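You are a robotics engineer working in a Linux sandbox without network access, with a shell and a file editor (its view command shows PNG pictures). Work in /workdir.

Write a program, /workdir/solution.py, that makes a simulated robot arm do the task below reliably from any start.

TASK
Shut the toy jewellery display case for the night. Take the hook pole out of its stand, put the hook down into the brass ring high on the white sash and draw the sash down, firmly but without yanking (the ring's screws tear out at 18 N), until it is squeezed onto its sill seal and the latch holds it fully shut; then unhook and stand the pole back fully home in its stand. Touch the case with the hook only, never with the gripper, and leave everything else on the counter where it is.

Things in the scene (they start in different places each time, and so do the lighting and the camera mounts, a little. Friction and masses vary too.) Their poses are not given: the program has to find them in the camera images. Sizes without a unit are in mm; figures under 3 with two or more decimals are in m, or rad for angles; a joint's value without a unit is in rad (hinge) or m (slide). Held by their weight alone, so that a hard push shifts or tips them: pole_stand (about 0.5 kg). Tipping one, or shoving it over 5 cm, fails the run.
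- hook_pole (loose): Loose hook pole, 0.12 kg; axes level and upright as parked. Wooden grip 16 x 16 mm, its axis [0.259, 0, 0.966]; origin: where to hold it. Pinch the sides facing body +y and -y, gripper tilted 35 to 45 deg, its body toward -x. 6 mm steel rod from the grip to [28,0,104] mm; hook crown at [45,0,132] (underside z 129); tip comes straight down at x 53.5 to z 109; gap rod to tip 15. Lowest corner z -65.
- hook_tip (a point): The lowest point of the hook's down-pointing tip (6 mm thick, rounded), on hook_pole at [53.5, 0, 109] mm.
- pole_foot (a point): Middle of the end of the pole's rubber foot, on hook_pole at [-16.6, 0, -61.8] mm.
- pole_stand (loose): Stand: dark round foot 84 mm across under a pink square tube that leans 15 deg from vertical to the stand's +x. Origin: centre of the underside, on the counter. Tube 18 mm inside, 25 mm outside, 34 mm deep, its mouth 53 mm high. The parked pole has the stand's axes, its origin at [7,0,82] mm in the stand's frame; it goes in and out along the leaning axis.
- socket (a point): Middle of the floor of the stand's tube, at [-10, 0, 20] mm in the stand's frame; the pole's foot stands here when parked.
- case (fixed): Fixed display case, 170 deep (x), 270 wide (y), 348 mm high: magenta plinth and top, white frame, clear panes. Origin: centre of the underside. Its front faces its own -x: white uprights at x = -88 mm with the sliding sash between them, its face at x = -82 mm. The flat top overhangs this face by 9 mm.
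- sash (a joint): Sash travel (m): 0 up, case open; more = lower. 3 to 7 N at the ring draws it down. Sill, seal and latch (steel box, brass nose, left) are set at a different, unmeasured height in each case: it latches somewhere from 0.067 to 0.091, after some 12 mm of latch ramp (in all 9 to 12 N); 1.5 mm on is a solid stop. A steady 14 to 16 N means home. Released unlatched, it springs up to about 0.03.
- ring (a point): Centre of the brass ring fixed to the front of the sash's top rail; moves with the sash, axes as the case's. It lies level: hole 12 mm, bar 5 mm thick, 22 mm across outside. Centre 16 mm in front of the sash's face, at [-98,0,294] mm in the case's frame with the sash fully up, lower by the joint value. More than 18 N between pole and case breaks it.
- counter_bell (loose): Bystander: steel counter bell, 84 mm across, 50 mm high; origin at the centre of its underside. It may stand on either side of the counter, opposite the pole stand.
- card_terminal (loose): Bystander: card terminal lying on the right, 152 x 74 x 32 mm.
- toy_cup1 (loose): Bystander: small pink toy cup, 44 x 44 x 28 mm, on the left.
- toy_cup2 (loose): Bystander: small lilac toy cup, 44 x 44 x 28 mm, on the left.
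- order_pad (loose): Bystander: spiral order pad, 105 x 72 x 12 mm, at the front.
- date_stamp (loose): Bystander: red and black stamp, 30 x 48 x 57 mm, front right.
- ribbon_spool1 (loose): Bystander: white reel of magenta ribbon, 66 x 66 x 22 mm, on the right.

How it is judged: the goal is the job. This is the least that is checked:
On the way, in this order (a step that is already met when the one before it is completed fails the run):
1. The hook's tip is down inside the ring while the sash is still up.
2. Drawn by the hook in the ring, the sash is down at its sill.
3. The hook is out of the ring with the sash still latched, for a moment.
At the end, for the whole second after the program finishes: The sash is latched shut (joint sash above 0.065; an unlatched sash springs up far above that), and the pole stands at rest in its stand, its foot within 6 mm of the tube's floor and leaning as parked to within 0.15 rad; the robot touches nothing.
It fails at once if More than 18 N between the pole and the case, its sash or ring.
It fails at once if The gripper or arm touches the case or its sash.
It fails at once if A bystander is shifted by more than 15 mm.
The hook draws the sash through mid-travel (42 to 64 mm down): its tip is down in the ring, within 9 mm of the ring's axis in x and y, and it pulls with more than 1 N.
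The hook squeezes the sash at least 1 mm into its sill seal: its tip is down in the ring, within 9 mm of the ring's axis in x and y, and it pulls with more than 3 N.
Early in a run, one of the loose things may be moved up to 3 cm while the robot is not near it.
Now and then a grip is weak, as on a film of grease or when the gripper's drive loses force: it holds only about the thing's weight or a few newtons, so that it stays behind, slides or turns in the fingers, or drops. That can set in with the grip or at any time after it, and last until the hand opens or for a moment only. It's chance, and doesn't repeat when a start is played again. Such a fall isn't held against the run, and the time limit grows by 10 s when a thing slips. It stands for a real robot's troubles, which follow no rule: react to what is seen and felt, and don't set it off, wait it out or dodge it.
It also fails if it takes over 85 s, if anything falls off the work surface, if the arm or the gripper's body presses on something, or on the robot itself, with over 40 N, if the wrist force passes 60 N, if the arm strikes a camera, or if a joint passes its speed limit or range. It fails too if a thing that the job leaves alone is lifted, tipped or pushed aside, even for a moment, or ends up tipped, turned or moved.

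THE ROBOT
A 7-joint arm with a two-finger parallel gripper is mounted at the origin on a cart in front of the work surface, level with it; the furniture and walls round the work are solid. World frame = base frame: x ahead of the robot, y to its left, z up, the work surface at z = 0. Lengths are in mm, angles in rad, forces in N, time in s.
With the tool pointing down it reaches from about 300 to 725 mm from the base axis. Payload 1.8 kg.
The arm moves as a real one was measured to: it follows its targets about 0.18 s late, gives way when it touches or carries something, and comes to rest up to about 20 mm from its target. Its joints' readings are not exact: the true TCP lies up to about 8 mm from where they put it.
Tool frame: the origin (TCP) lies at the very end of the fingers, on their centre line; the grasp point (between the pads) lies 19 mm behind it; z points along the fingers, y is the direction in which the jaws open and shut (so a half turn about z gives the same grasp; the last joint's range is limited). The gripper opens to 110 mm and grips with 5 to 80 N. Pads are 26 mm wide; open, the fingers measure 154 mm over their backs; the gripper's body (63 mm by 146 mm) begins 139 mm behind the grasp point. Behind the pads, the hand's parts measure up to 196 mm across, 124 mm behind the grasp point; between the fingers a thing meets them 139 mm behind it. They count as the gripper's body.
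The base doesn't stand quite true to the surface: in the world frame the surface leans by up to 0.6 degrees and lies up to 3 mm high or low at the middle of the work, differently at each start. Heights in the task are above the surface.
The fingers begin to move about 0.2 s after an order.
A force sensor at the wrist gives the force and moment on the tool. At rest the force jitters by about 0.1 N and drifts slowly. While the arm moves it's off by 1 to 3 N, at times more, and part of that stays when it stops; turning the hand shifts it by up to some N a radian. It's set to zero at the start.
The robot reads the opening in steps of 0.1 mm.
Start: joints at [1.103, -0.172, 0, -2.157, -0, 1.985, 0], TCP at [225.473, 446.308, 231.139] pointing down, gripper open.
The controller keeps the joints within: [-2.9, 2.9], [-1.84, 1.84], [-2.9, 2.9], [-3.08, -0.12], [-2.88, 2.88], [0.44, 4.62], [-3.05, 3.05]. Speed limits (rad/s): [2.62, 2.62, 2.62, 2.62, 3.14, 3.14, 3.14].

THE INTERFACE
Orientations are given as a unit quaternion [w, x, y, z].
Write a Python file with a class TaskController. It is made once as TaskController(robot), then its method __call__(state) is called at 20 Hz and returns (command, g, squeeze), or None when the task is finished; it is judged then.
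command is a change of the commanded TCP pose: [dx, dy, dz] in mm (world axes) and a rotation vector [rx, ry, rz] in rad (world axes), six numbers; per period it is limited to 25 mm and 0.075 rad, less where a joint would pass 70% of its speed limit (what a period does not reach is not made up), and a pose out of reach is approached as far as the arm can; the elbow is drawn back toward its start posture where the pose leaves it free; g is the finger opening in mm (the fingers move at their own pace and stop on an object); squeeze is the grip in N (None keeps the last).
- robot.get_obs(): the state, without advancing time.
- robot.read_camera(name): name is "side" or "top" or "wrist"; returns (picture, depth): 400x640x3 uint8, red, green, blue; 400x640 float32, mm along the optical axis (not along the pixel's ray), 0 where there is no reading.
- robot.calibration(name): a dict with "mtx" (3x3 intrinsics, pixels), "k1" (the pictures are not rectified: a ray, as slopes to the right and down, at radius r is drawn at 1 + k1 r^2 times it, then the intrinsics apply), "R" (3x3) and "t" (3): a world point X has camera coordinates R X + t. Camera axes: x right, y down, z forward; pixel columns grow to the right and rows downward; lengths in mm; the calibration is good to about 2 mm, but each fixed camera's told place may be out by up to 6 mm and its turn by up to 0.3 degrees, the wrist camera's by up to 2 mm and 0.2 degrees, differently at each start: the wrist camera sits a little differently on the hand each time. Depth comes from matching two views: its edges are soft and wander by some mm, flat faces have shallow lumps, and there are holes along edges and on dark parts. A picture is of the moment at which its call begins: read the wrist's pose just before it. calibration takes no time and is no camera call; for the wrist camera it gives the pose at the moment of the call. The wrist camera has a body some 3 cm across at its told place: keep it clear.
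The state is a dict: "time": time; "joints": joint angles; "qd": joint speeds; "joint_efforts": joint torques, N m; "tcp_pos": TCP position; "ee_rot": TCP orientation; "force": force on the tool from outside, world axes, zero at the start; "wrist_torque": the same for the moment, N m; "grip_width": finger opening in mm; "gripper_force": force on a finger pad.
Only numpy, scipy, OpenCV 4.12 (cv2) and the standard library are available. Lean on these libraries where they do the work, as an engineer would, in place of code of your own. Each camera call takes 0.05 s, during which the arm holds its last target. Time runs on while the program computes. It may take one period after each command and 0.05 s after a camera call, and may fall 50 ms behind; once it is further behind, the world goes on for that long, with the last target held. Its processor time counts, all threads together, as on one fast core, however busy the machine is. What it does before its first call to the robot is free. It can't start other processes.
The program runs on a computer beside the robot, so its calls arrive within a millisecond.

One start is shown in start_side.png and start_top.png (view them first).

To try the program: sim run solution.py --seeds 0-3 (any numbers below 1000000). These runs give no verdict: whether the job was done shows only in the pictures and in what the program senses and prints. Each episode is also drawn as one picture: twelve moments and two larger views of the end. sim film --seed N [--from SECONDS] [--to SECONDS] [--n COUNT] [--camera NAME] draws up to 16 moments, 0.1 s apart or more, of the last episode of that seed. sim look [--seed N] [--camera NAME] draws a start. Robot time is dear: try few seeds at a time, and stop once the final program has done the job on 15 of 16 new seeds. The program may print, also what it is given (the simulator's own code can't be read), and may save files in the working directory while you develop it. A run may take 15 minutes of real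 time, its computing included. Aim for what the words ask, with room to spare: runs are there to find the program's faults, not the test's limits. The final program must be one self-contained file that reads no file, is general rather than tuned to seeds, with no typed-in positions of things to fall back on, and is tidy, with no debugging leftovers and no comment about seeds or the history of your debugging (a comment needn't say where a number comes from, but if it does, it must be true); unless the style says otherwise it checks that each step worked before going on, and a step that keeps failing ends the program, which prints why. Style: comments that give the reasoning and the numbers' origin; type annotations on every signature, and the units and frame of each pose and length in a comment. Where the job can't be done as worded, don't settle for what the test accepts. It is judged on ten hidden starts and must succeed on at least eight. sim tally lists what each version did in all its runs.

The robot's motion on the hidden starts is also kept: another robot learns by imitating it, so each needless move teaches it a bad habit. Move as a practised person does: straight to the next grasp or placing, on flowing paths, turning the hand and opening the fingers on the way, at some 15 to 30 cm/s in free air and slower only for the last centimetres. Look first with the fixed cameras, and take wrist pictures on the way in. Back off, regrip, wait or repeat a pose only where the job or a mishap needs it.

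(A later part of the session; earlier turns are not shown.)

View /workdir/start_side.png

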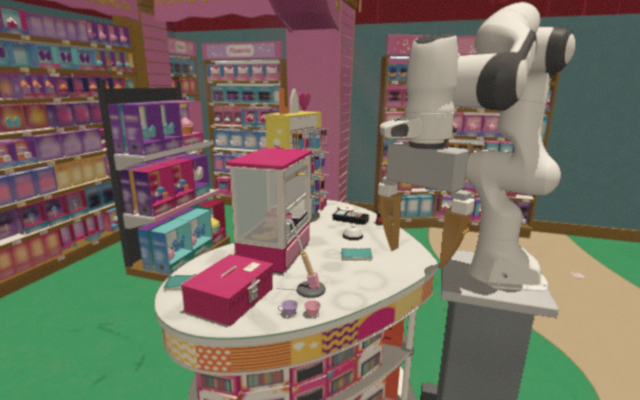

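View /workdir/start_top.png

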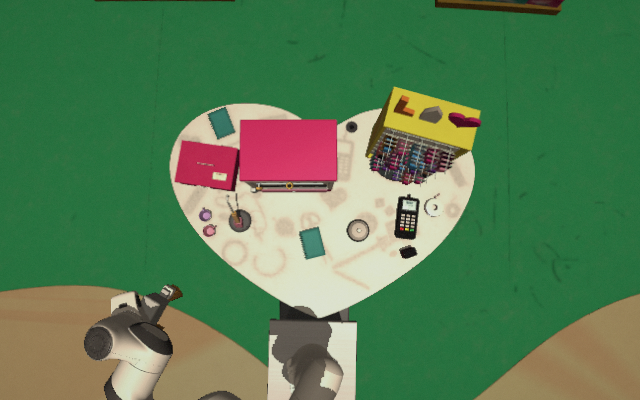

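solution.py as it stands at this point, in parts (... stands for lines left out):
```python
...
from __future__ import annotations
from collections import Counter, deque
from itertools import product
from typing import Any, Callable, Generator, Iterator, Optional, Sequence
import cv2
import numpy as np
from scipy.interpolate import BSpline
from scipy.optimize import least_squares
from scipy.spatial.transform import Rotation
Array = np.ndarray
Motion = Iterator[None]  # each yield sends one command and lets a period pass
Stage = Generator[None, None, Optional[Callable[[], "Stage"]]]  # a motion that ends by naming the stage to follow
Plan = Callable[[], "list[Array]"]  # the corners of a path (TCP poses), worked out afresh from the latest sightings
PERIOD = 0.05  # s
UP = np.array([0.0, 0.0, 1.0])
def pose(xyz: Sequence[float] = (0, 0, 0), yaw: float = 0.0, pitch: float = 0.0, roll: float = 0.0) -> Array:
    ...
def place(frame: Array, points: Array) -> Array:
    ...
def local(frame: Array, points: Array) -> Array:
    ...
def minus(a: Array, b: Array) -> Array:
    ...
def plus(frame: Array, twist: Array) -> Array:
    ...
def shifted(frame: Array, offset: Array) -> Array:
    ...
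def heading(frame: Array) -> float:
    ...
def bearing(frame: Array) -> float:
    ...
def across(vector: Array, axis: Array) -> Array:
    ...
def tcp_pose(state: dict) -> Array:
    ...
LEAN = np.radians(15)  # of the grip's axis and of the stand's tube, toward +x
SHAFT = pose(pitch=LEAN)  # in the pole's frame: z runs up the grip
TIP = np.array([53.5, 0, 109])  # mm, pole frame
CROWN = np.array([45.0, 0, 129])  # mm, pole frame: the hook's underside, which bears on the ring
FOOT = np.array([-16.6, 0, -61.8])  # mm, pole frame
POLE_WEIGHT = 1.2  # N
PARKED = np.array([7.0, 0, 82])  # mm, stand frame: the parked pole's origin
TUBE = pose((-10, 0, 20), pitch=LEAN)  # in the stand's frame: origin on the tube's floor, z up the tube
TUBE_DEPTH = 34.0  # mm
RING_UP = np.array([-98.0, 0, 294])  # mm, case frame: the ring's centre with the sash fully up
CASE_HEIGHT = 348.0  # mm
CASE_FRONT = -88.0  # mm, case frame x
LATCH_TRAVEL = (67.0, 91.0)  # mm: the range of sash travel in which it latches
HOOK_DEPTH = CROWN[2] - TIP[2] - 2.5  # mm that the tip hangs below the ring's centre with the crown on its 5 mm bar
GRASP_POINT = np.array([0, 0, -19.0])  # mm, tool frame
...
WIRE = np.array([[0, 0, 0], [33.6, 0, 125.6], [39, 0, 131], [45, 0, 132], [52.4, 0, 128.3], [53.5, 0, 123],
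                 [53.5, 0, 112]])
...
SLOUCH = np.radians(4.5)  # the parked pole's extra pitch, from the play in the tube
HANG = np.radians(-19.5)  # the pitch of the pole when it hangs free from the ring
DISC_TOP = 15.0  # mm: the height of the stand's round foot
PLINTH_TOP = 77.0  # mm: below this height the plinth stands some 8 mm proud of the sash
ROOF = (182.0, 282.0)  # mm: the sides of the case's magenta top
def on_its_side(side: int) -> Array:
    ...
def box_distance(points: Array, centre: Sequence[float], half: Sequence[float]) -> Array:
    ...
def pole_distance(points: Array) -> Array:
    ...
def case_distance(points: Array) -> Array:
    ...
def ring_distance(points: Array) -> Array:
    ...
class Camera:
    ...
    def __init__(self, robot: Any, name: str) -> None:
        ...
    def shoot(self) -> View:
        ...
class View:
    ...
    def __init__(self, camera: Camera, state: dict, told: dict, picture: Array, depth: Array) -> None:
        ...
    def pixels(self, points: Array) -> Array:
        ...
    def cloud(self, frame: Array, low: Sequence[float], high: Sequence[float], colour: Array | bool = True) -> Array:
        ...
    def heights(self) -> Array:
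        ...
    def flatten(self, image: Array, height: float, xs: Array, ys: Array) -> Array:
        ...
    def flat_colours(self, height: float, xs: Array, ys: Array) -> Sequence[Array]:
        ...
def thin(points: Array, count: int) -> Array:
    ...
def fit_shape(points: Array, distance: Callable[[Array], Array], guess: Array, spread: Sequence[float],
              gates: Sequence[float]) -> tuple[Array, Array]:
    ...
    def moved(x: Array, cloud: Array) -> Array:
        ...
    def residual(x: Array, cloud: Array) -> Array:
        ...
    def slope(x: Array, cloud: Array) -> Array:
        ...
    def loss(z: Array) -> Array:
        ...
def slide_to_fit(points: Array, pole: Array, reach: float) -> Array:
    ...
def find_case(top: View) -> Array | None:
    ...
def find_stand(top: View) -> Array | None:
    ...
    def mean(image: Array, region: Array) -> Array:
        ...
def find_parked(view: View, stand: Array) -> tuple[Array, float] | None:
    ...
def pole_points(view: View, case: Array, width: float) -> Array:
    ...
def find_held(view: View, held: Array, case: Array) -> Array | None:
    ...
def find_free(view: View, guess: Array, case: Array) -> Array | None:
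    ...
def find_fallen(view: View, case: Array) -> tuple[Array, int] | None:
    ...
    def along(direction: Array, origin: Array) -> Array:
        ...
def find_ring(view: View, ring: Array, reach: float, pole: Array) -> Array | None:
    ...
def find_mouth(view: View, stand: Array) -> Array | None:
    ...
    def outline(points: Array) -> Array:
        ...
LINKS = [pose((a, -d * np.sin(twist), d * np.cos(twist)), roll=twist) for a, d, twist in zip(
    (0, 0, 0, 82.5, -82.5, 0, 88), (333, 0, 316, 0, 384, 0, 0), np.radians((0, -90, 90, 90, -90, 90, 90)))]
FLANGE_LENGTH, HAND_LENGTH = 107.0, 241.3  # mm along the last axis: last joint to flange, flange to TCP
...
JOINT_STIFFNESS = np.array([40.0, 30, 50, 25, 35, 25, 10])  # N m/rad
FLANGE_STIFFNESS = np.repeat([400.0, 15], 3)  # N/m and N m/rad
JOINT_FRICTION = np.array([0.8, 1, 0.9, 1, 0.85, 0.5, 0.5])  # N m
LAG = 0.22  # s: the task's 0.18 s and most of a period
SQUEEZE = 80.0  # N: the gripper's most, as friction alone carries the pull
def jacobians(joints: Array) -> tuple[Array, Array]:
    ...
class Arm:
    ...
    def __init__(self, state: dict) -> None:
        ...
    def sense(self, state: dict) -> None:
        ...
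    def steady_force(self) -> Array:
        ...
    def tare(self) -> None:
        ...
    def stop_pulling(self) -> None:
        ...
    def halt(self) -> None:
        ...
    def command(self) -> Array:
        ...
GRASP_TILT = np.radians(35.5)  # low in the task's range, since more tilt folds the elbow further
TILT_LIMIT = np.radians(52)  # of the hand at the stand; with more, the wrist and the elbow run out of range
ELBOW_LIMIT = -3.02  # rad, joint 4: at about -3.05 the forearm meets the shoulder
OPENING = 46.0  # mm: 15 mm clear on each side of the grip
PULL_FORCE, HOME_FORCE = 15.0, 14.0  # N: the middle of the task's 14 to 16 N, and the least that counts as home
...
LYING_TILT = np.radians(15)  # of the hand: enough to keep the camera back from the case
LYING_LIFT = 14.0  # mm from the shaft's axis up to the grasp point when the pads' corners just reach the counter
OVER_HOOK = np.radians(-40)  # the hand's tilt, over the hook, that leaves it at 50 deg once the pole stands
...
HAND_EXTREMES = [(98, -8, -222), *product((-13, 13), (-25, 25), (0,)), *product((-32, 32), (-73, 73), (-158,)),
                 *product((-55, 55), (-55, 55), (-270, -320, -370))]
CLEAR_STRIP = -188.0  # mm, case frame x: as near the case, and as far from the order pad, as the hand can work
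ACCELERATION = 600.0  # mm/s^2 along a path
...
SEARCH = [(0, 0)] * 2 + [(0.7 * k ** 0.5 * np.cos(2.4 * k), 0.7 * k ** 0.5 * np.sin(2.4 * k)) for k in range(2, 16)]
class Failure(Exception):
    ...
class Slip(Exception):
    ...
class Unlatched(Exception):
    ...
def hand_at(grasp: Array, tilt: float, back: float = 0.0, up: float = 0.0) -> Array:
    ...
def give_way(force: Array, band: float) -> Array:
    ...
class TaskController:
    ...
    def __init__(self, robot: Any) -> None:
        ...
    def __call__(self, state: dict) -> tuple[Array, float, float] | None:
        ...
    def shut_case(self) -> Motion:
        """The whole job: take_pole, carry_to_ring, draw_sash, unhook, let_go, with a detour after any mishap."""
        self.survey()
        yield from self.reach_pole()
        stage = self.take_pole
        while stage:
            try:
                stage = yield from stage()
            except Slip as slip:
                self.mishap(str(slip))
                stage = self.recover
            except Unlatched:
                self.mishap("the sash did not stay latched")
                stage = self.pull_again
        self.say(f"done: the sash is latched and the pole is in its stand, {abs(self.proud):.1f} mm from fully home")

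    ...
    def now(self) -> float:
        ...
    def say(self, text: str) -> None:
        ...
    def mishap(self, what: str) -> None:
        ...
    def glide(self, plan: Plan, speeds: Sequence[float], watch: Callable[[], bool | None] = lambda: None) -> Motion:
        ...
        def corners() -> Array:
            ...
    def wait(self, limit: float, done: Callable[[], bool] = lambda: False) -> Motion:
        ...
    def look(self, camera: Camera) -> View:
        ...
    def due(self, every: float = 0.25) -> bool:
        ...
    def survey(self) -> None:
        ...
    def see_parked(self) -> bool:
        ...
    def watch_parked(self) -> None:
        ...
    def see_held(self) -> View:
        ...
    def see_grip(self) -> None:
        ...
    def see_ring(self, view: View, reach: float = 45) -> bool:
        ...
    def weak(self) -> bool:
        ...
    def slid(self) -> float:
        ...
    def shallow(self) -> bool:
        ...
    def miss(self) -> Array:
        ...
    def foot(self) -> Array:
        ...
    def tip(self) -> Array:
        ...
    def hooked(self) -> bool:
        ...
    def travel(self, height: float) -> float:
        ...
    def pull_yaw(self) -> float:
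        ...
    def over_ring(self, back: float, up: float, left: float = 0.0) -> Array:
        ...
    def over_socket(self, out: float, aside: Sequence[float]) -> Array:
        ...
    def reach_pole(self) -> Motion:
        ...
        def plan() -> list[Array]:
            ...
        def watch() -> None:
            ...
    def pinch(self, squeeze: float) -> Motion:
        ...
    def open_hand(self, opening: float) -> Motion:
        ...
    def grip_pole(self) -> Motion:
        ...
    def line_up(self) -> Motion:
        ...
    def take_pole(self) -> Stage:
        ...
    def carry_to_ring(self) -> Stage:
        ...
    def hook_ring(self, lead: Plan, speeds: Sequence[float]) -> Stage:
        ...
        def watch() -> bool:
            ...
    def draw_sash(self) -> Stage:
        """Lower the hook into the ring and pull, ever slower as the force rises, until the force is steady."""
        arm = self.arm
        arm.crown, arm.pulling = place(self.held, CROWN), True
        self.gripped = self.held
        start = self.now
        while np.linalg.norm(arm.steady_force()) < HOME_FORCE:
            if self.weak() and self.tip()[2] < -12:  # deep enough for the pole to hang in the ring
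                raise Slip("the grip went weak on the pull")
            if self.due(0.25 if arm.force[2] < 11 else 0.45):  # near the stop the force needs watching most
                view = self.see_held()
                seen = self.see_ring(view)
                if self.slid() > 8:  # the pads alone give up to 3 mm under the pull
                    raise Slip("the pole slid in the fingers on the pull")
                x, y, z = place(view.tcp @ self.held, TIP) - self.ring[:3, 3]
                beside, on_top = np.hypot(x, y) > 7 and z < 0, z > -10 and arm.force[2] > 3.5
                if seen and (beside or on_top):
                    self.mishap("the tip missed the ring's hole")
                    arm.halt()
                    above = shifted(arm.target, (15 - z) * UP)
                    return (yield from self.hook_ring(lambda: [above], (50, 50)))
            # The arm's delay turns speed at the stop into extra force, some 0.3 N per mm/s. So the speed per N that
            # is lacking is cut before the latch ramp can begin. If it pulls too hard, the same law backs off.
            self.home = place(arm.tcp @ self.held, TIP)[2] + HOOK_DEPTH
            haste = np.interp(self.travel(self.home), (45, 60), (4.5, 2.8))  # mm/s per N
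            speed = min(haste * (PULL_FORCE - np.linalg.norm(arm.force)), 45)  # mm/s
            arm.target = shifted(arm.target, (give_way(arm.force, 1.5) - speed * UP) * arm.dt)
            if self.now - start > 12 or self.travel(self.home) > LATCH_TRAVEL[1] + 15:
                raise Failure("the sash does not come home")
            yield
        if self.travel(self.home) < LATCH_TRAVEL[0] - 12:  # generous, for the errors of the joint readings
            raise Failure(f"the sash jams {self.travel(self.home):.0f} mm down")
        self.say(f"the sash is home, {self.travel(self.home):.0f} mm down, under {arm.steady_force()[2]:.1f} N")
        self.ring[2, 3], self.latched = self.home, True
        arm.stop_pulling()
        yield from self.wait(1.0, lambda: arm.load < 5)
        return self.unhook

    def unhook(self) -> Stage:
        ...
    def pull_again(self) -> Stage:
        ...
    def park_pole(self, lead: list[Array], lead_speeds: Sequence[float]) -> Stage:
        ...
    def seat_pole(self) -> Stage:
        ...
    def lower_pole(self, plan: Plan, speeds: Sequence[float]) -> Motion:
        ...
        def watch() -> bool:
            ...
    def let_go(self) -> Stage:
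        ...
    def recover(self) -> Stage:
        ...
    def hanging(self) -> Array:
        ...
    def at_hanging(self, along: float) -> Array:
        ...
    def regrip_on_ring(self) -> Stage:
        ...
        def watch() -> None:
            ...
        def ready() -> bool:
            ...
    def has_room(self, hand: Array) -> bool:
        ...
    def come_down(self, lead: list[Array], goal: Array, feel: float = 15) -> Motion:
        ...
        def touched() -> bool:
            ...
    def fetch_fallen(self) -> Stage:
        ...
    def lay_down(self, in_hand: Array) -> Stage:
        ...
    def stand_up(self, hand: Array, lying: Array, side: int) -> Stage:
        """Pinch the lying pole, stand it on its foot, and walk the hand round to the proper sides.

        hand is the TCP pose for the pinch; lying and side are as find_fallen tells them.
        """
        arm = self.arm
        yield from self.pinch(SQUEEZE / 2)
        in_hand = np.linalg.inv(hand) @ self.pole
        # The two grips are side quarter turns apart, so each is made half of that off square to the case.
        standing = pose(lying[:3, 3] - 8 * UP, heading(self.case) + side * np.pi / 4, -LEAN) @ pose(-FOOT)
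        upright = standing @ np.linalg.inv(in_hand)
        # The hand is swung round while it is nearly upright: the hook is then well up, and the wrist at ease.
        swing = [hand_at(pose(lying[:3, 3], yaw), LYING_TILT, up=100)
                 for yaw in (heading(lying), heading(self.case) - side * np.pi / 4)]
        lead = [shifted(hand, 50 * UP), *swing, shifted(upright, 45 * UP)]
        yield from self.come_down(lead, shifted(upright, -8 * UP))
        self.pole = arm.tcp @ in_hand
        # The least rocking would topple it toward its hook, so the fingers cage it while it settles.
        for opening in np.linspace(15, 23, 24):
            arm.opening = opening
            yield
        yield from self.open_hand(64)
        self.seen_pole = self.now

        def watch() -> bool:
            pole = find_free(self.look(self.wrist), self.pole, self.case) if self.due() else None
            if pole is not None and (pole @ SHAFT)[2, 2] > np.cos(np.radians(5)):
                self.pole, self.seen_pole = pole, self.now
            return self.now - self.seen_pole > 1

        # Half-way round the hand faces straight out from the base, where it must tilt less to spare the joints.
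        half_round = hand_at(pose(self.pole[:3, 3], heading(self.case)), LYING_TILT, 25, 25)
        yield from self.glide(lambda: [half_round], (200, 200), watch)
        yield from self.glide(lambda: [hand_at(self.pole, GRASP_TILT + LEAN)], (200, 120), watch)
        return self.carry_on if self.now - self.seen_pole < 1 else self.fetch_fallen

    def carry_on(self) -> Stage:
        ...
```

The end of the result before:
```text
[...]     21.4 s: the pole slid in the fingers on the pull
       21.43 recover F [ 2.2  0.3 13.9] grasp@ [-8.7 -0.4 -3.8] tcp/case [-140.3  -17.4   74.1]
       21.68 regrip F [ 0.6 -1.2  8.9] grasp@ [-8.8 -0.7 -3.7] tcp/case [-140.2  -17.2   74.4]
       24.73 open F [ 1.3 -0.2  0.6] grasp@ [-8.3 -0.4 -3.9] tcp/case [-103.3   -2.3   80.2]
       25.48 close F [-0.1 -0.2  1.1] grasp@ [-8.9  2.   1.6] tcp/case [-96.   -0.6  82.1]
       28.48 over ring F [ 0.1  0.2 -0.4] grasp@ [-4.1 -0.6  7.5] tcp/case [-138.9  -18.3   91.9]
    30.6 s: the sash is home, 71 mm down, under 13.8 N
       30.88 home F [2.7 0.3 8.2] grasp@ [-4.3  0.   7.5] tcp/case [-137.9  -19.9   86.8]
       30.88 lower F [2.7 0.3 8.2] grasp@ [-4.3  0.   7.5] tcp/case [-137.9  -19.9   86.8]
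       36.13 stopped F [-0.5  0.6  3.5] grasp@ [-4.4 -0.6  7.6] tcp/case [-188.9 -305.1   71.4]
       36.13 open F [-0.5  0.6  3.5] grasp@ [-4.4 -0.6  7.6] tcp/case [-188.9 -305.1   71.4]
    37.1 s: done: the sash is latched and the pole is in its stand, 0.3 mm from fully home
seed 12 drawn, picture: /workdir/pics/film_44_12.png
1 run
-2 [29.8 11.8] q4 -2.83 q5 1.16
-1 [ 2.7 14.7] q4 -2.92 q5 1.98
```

```bash
cd /workdir && python - <<'EOF'
s=open('solution.py').read()
def rep(a,b):
    global s
    assert s.count(a)==1,a
    s=s.replace(a,b)
rep("yield from self.come_down(lead, shifted(upright, -8 * UP))","yield from self.come_down(lead, shifted(upright, -20 * UP), 30)  # the foot may be some way off along the shaft")
rep("""                if self.slid() > 8:  # the pads alone give up to 3 mm under the pull
""","""                # The pads alone give up to 3 mm, and a grip that creeps but bears the latch's force is good enough.
                if self.slid() > (8 if arm.force[2] < 9 else 20):
""")
open('solution.py','w').write(s)
EOF
awk 'length>120{print FILENAME": "FNR": "length}' solution.py; sed -n '/def reach_pole/,/def let_go/p' solution.py; sed -n '/^def find_fallen/,/^def find_ring/p' solution.py
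```

```text
    def reach_pole(self) -> Motion:
        """Swing to the stand and come down on the grip, correcting the path by wrist pictures."""
        start = self.arm.target
        self.arm.opening = OPENING

        def plan() -> list[Array]:
            # The hand tilts only as it comes down, and the half-way corner bows outward: both spare the elbow.
            above = hand_at(self.pole, GRASP_TILT / 2, 40, 110)
            half = plus(start, minus(above, start) / 2)
            half[:2, 3] *= np.hypot(*above[:2, 3]) / np.hypot(*half[:2, 3])
            return [half, above, hand_at(self.pole, GRASP_TILT - 0.05, 18, 32), hand_at(self.pole, GRASP_TILT)]

        def watch() -> None:
            self.watch_parked()
            if self.arm.tcp[2, 3] < self.pole[2, 3] + 60 and self.now - self.seen_pole > 1.5:
                raise Failure("the wrist camera does not see the pole in its stand")

        yield from self.glide(plan, (300, 300, 220, 120, 60), watch)

    def pinch(self, squeeze: float) -> Motion:
        """Shut the fingers on the 16 mm grip with a force (N)."""
        arm = self.arm
        arm.opening, arm.squeeze = 0, squeeze
        yield from self.wait(1.0, lambda: arm.state["grip_width"] < 17.5 and arm.state["gripper_force"] > 1)

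    def open_hand(self, opening: float) -> Motion:
        """Open the fingers (mm), and go on as soon as they are clear of the grip."""
        self.arm.opening = opening
        yield from self.wait(1.0, lambda: self.arm.state["grip_width"] > 24)

    def grip_pole(self) -> Motion:
        """Grip the pole where it is believed to be."""
        arm = self.arm
        yield from self.pinch(SQUEEZE)
        arm.tare()
        # The jaws square the grip up and centre it, which leaves only its place and pitch in their plane.
        in_hand = np.linalg.inv(arm.tcp) @ self.pole
        square = pose(roll=np.pi) @ pose(pitch=np.arctan2(in_hand[0, 2], -in_hand[2, 2]))
        self.held = shifted(square, in_hand[:3, 3] * (1, 0, 1))

    def line_up(self) -> Motion:
        """Let the jaws centre on the pole, so that closing does not drag it or its stand."""
        jaws = self.arm.tcp[:3, 1]
        yield from self.wait(0.8, lambda: np.linalg.norm(self.miss()) < 4 and abs(self.miss() @ jaws) < 1.5)

    def take_pole(self) -> Stage:
        """Grip the parked pole."""
        yield from self.line_up()
        yield from self.grip_pole()
        self.see_grip()
        return self.seat_pole if self.latched else self.carry_to_ring

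    def carry_to_ring(self) -> Stage:
        """Draw the pole out along the tube and carry it to the ring in one move."""
        axis = (self.stand @ TUBE)[:3, 2]
        out = [shifted(self.arm.target, length * axis) for length in (8, 25, 45, 105)]  # mm; the tube holds 34
        return (yield from self.hook_ring(lambda: out + [self.over_ring(70, 42)], (20, 40, 70, 130, 250, 220)))

    def hook_ring(self, lead: Plan, speeds: Sequence[float]) -> Stage:
        """Go by the lead's corners, at their speeds (mm/s), until the tip is just above the ring's hole."""

        def watch() -> bool:
            foot, tip = self.foot(), self.tip()
            in_tube = foot[2] < TUBE_DEPTH - 4 and np.abs(foot[:2]).max() < 10
            near = np.linalg.norm(tip) < 120
            # While the tube still holds the pole, a bad grip is cheap to mend. In the air, a small slide is
            # simply allowed for.
            if in_tube and self.weak():
                raise Slip("the grip went weak in the stand")
            if self.due(0.15 if in_tube or near else 0.25):
                view = self.see_held()
                if self.slid() > (3 if in_tube else 15):
                    raise Slip("the pole slid in the fingers")
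                if near:
                    self.see_ring(view)
            return np.hypot(*tip[:2]) < 30 and self.now - self.seen_ring > 1  # never close in blind

        yield from self.glide(lambda: lead() + [self.over_ring(22, 18), self.over_ring(0, 15), self.over_ring(0, 9)],
                              (*speeds, 100, 50, 40), watch)
        if self.now - self.seen_ring > 1:
            self.mishap("the wrist camera does not see the ring")
            yield from self.glide(lambda: [self.over_ring(80, 30, 30)], (100, 100))
            return (yield from self.hook_ring(lambda: [], (100,)))
        # The tip has 3 mm of play each way in the hole.
        yield from self.wait(1.0, lambda: np.hypot(*self.tip()[:2]) < 2.5)
        self.arm.tare()
        return self.draw_sash

    def draw_sash(self) -> Stage:
        """Lower the hook into the ring and pull, ever slower as the force rises, until the force is steady."""
        arm = self.arm
        arm.crown, arm.pulling = place(self.held, CROWN), True
        self.gripped = self.held
        start = self.now
        while np.linalg.norm(arm.steady_force()) < HOME_FORCE:
            if self.weak() and self.tip()[2] < -12:  # deep enough for the pole to hang in the ring
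                raise Slip("the grip went weak on the pull")
            if self.due(0.25 if arm.force[2] < 11 else 0.45):  # near the stop the force needs watching most
                view = self.see_held()
                seen = self.see_ring(view)
                # The pads alone give up to 3 mm, and a grip that creeps but bears the latch's force is good enough.
                if self.slid() > (8 if arm.force[2] < 9 else 20):
                    raise Slip("the pole slid in the fingers on the pull")
                x, y, z = place(view.tcp @ self.held, TIP) - self.ring[:3, 3]
                beside, on_top = np.hypot(x, y) > 7 and z < 0, z > -10 and arm.force[2] > 3.5
                if seen and (beside or on_top):
                    self.mishap("the tip missed the ring's hole")
                    arm.halt()
                    above = shifted(arm.target, (15 - z) * UP)
                    return (yield from self.hook_ring(lambda: [above], (50, 50)))
            # The arm's delay turns speed at the stop into extra force, some 0.3 N per mm/s. So the speed per N that
            # is lacking is cut before the latch ramp can begin. If it pulls too hard, the same law backs off.
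            self.home = place(arm.tcp @ self.held, TIP)[2] + HOOK_DEPTH
            haste = np.interp(self.travel(self.home), (45, 60), (4.5, 2.8))  # mm/s per N
            speed = min(haste * (PULL_FORCE - np.linalg.norm(arm.force)), 45)  # mm/s
            arm.target = shifted(arm.target, (give_way(arm.force, 1.5) - speed * UP) * arm.dt)
            if self.now - start > 12 or self.travel(self.home) > LATCH_TRAVEL[1] + 15:
                raise Failure("the sash does not come home")
            yield
        if self.travel(self.home) < LATCH_TRAVEL[0] - 12:  # generous, for the errors of the joint readings
            raise Failure(f"the sash jams {self.travel(self.home):.0f} mm down")
        self.say(f"the sash is home, {self.travel(self.home):.0f} mm down, under {arm.steady_force()[2]:.1f} N")
        self.ring[2, 3], self.latched = self.home, True
        arm.stop_pulling()
        yield from self.wait(1.0, lambda: arm.load < 5)
        return self.unhook

    def unhook(self) -> Stage:
        """Lift the hook straight out of the ring and take the pole to its stand in one move."""
        if not self.latched:  # a free sash follows the hook up to about 30 mm of travel; allow for 22
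            self.ring[2, 3] += max(self.travel(self.ring[2, 3]) - 22, 0)
        self.gripped = self.held
        out = [self.over_ring(0, -5), self.over_ring(0, 8), self.over_ring(0, 20), self.over_ring(40, 50)]
        return (yield from self.park_pole(out, (50, 50, 60, 100, 240)))

    def pull_again(self) -> Stage:
        """Go back for a sash that has come up again; usually the hook is still in the ring."""
        self.latched = False
        self.arm.halt()
        if self.hooked():
            return self.draw_sash
        return (yield from self.hook_ring(lambda: [self.over_ring(30, 30)], (100, 100)))

    def park_pole(self, lead: list[Array], lead_speeds: Sequence[float]) -> Stage:
        """Go by the lead's corners (TCP poses; speeds in mm/s) and down the tube; hop and try again off the rim."""
        # Heights of the foot above the socket (mm): slowest at the mouth, and aimed past the floor to be sure of it.
        heights, speeds = (80, 62, 48, 34, 24, 8, -8), (*lead_speeds, 170, 60, 22, 20, 30, 35, 15)
        for aside in SEARCH:
            yield from self.lower_pole(lambda: lead + [self.over_socket(out, aside) for out in heights], speeds)
            if self.foot()[2] < TUBE_DEPTH - 10:
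                return self.let_go
            self.say("the foot met the tube's rim")
            lead, heights, speeds = [], (50, 48, 34, 24, 8, -8), (50, 40, 20, 20, 30, 35, 15)
        raise Failure("the foot does not find the socket")

    def seat_pole(self) -> Stage:
        """Push a pole that is already in the tube down to its floor."""
        floor = shifted(self.arm.target, -(self.foot()[2] + 4) * (self.stand @ TUBE)[:3, 2])
        yield from self.lower_pole(lambda: [floor], (30, 30))
        return self.let_go

    def lower_pole(self, plan: Plan, speeds: Sequence[float]) -> Motion:
        """Follow a plan (speeds in mm/s) that ends in the tube, until the foot is felt to meet something."""
        arm = self.arm
        axis = (self.stand @ TUBE)[:3, 2]
        height = arm.target[2, 3]

        def watch() -> bool:
            nonlocal height
            foot, hooked = self.foot(), self.hooked()
            in_line = np.abs(foot[:2]).max() < 15
            aiming = in_line and foot[2] > TUBE_DEPTH
            if hooked and self.weak():
                raise Slip("the grip went weak in the ring")
            if self.due(0.15 if aiming or hooked else 0.25):
                view = self.see_held()
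                if self.slid() > (8 if hooked else 15):
                    raise Slip("the pole slid in the fingers on the way back")
                if aiming:
                    stand = find_mouth(view, self.stand)
                    self.stand = self.stand if stand is None else stand
                elif np.linalg.norm(self.tip()) < 100 and self.see_ring(view):
                    if self.latched and self.ring[2, 3] > self.home + 10:  # a latched one rises only some 3 mm
                        raise Unlatched
            sinking, height = arm.target[2, 3] < height, arm.target[2, 3]
            if not (in_line and sinking):
                return False
            if TUBE_DEPTH + 4 < foot[2] < TUBE_DEPTH + 9:
                arm.tare()
            if foot[2] < TUBE_DEPTH - 3:  # follow the tube's walls rather than shove the light stand
                self.stand = shifted(self.stand, give_way(arm.force, 1.2) * arm.dt)
            # N, above the sensor's noise: a light touch at the rim, a firmer one on the floor.
            return foot[2] < TUBE_DEPTH + 4 and arm.force @ axis > (2.2 if foot[2] > TUBE_DEPTH - 6 else 3)

        yield from self.glide(plan, speeds, watch)
        arm.halt()

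    def let_go(self) -> Stage:
def find_fallen(view: View, case: Array) -> tuple[Array, int] | None:
    """A pole that lies before the case or leans on it, found by its wooden grip.

    Returns a pose at the pole's origin with x up the shaft and y level, and the side to which the hook points:
    1 for left, -1 for right, 2 for up, and 0 if it does not show, as when it points down.
    """
    wood = view.cloud(case, (-450, -400, 7), (-55, 400, 100), view.brass)  # mm: up to a little past the case's front
    wood = wood[case_distance(local(case, wood)) > 0]
    if len(wood) < 60:
        return None
    wood = wood[np.linalg.norm(wood - np.median(wood, axis=0), axis=1) < 65]
    if len(wood) < 60:
        return None
    axis, centre = cv2.fitLine(wood.astype(np.float32), cv2.DIST_HUBER, 0, 0.01, 0.01).reshape(2, 3).astype(float)
    points = view.cloud(pose(centre), (-170, -170, -centre[2] - 10), (170, 170, 170))
    counter = np.percentile(points[np.linalg.norm((points - centre)[:, :2], axis=1) < 70, 2], 30)
    points = points[(points[:, 2] > counter + 4) & (np.linalg.norm(np.cross(points - centre, axis), axis=1) < 40)]
    points = points[case_distance(local(case, points)) > 0]

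    def along(direction: Array, origin: Array) -> Array:
        return pose(origin, np.arctan2(direction[1], direction[0]), -np.arcsin(direction[2]))

    # The hook may be at either end and on any side. The wood's visible top is centred some 10 mm before the origin.
    fits = []
    for direction, side in product((axis, -axis), (1, -1, 2)):
        guess = slide_to_fit(points, along(direction, centre) @ pose((10, 0, -6)) @ on_its_side(side), 24)
        pole, matched = fit_shape(points, pole_distance, guess, (5, 5, 5, 0.05, 0.05, 0.02), (8, 3))
        # Clutter may match a part of the hook, but hardly both ends of its straight tip.
        tip_shows = (np.linalg.norm(matched[:, None] - WIRE[-2:], axis=2) < 5).sum(axis=0).min() >= 3
        fits.append((matched, side if tip_shows else 0, pole))
    matched, side, pole = max(fits, key=lambda fit: len(fit[0]))
    on_rod = (matched[:, 2] > 60).sum()  # only the rod tells the ends apart
    if len(matched) < 0.6 * len(wood) or on_rod < 20 or abs(axis[2]) > 0.97:
        return None
    return along((pole @ SHAFT)[:3, 2], pole[:3, 3]), side


def find_ring(view: View, ring: Array, reach: float, pole: Array) -> Array | None:
```

```bash
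cd /workdir && python - <<'EOF'
s=open('solution.py').read()
def rep(a,b):
    global s
    assert s.count(a)==1,a
    s=s.replace(a,b)
rep("""    points = points[case_distance(local(case, points)) > 0]

""","""    points = points[case_distance(local(case, points)) > 0]
    if len(points) < 60:
        return None

""")
rep("""    wood = wood[np.linalg.norm(wood - np.median(wood, axis=0), axis=1) < 65]
    if len(wood) < 60:
        return None
""","""    wood = wood[np.linalg.norm(wood - np.median(wood, axis=0), axis=1) < 65]  # drops other brass, such as the latch
    if len(wood) < 60:
        return None
""")
rep('''"""The whole job: take_pole, carry_to_ring, draw_sash, unhook, let_go, with a detour after any mishap."""''','''"""The whole job. Its stages are take_pole, carry_to_ring, draw_sash, unhook and let_go, mishaps aside."""''')
rep('''    def line_up(self) -> Motion:
        """Let the jaws centre on the pole, so that closing does not drag it or its stand."""
        jaws = self.arm.tcp[:3, 1]
''','''    def line_up(self) -> Motion:
        """Let the jaws centre on the pole (to 1.5 mm), so that closing does not drag it or its stand."""
        jaws = self.arm.tcp[:3, 1]
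''')
rep("""            self.home = place(arm.tcp @ self.held, TIP)[2] + HOOK_DEPTH
            haste =""","""            haste =""")
rep("""            # The arm's delay turns speed at the stop""","""            self.home = place(arm.tcp @ self.held, TIP)[2] + HOOK_DEPTH
            # The arm's delay turns speed at the stop""")
open('solution.py','w').write(s)
EOF
awk 'length>120{print FILENAME": "FNR": "length}' solution.py
python - <<'EOF'
import ast
t=ast.parse(open('/workdir/solution.py').read())
for n in ast.walk(t):
    if isinstance(n,ast.FunctionDef):
        if n.returns is None or any(a.annotation is None and a.arg!='self' for a in n.args.args): print('unannotated',n.name,n.lineno)
src=open('/workdir/solution.py').read()
import re
names={n.name for n in ast.walk(t) if isinstance(n,(ast.FunctionDef,ast.ClassDef))}|{x.id for n in t.body if isinstance(n,ast.Assign) for x in ast.walk(n.targets[0]) if isinstance(x,ast.Name)}
print('unused',[n for n in names if len(re.findall(r'\b'+n+r'\b',src))<2])
EOF
sim run solution.py --seeds 100-103
```

```text
unused ['__call__', 'TaskController']
seed 100: ran (19.71 s, 0.26 s of it while the program computed)
  peaks (forces smoothed over 0.04 s; joint_speed as a share of its limit): {'wrist_N': 13.19, 'joint_speed': 0.5}
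  printed:
    12.3 s: the sash is home, 82 mm down, under 13.9 N
    18.4 s: done: the sash is latched and the pole is in its stand, 0.7 mm from fully home
seed 101: ran (20.66 s, 0.26 s of it while the program computed)
  peaks (forces smoothed over 0.04 s; joint_speed as a share of its limit): {'wrist_N': 12.84, 'joint_speed': 0.57}
  printed:
    13.2 s: the sash is home, 83 mm down, under 14.1 N
    19.4 s: done: the sash is latched and the pole is in its stand, 0.1 mm from fully home
seed 102: ran (21.74 s, 0.29 s of it while the program computed)
  peaks (forces smoothed over 0.04 s; joint_speed as a share of its limit): {'wrist_N': 12.65, 'joint_speed': 0.68}
  printed:
    13.8 s: the sash is home, 87 mm down, under 14.0 N
    20.4 s: done: the sash is latched and the pole is in its stand, 0.2 mm from fully home
seed 103: ran (22.64 s, 0.29 s of it while the program computed)
  peaks (forces smoothed over 0.04 s; joint_speed as a share of its limit): {'wrist_N': 12.73, 'joint_speed': 0.57}
  printed:
    14.3 s: the sash is home, 91 mm down, under 14.0 N
    21.3 s: done: the sash is latched and the pole is in its stand, 0.1 mm from fully home
seed 100 drawn, picture: /workdir/pics/film_48_100.png
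seed 101 drawn, picture: /workdir/pics/film_48_101.png
seed 102 drawn, picture: /workdir/pics/film_48_102.png
seed 103 drawn, picture: /workdir/pics/film_48_103.png
4 run
```

View /workdir/pics/film_48_103.png

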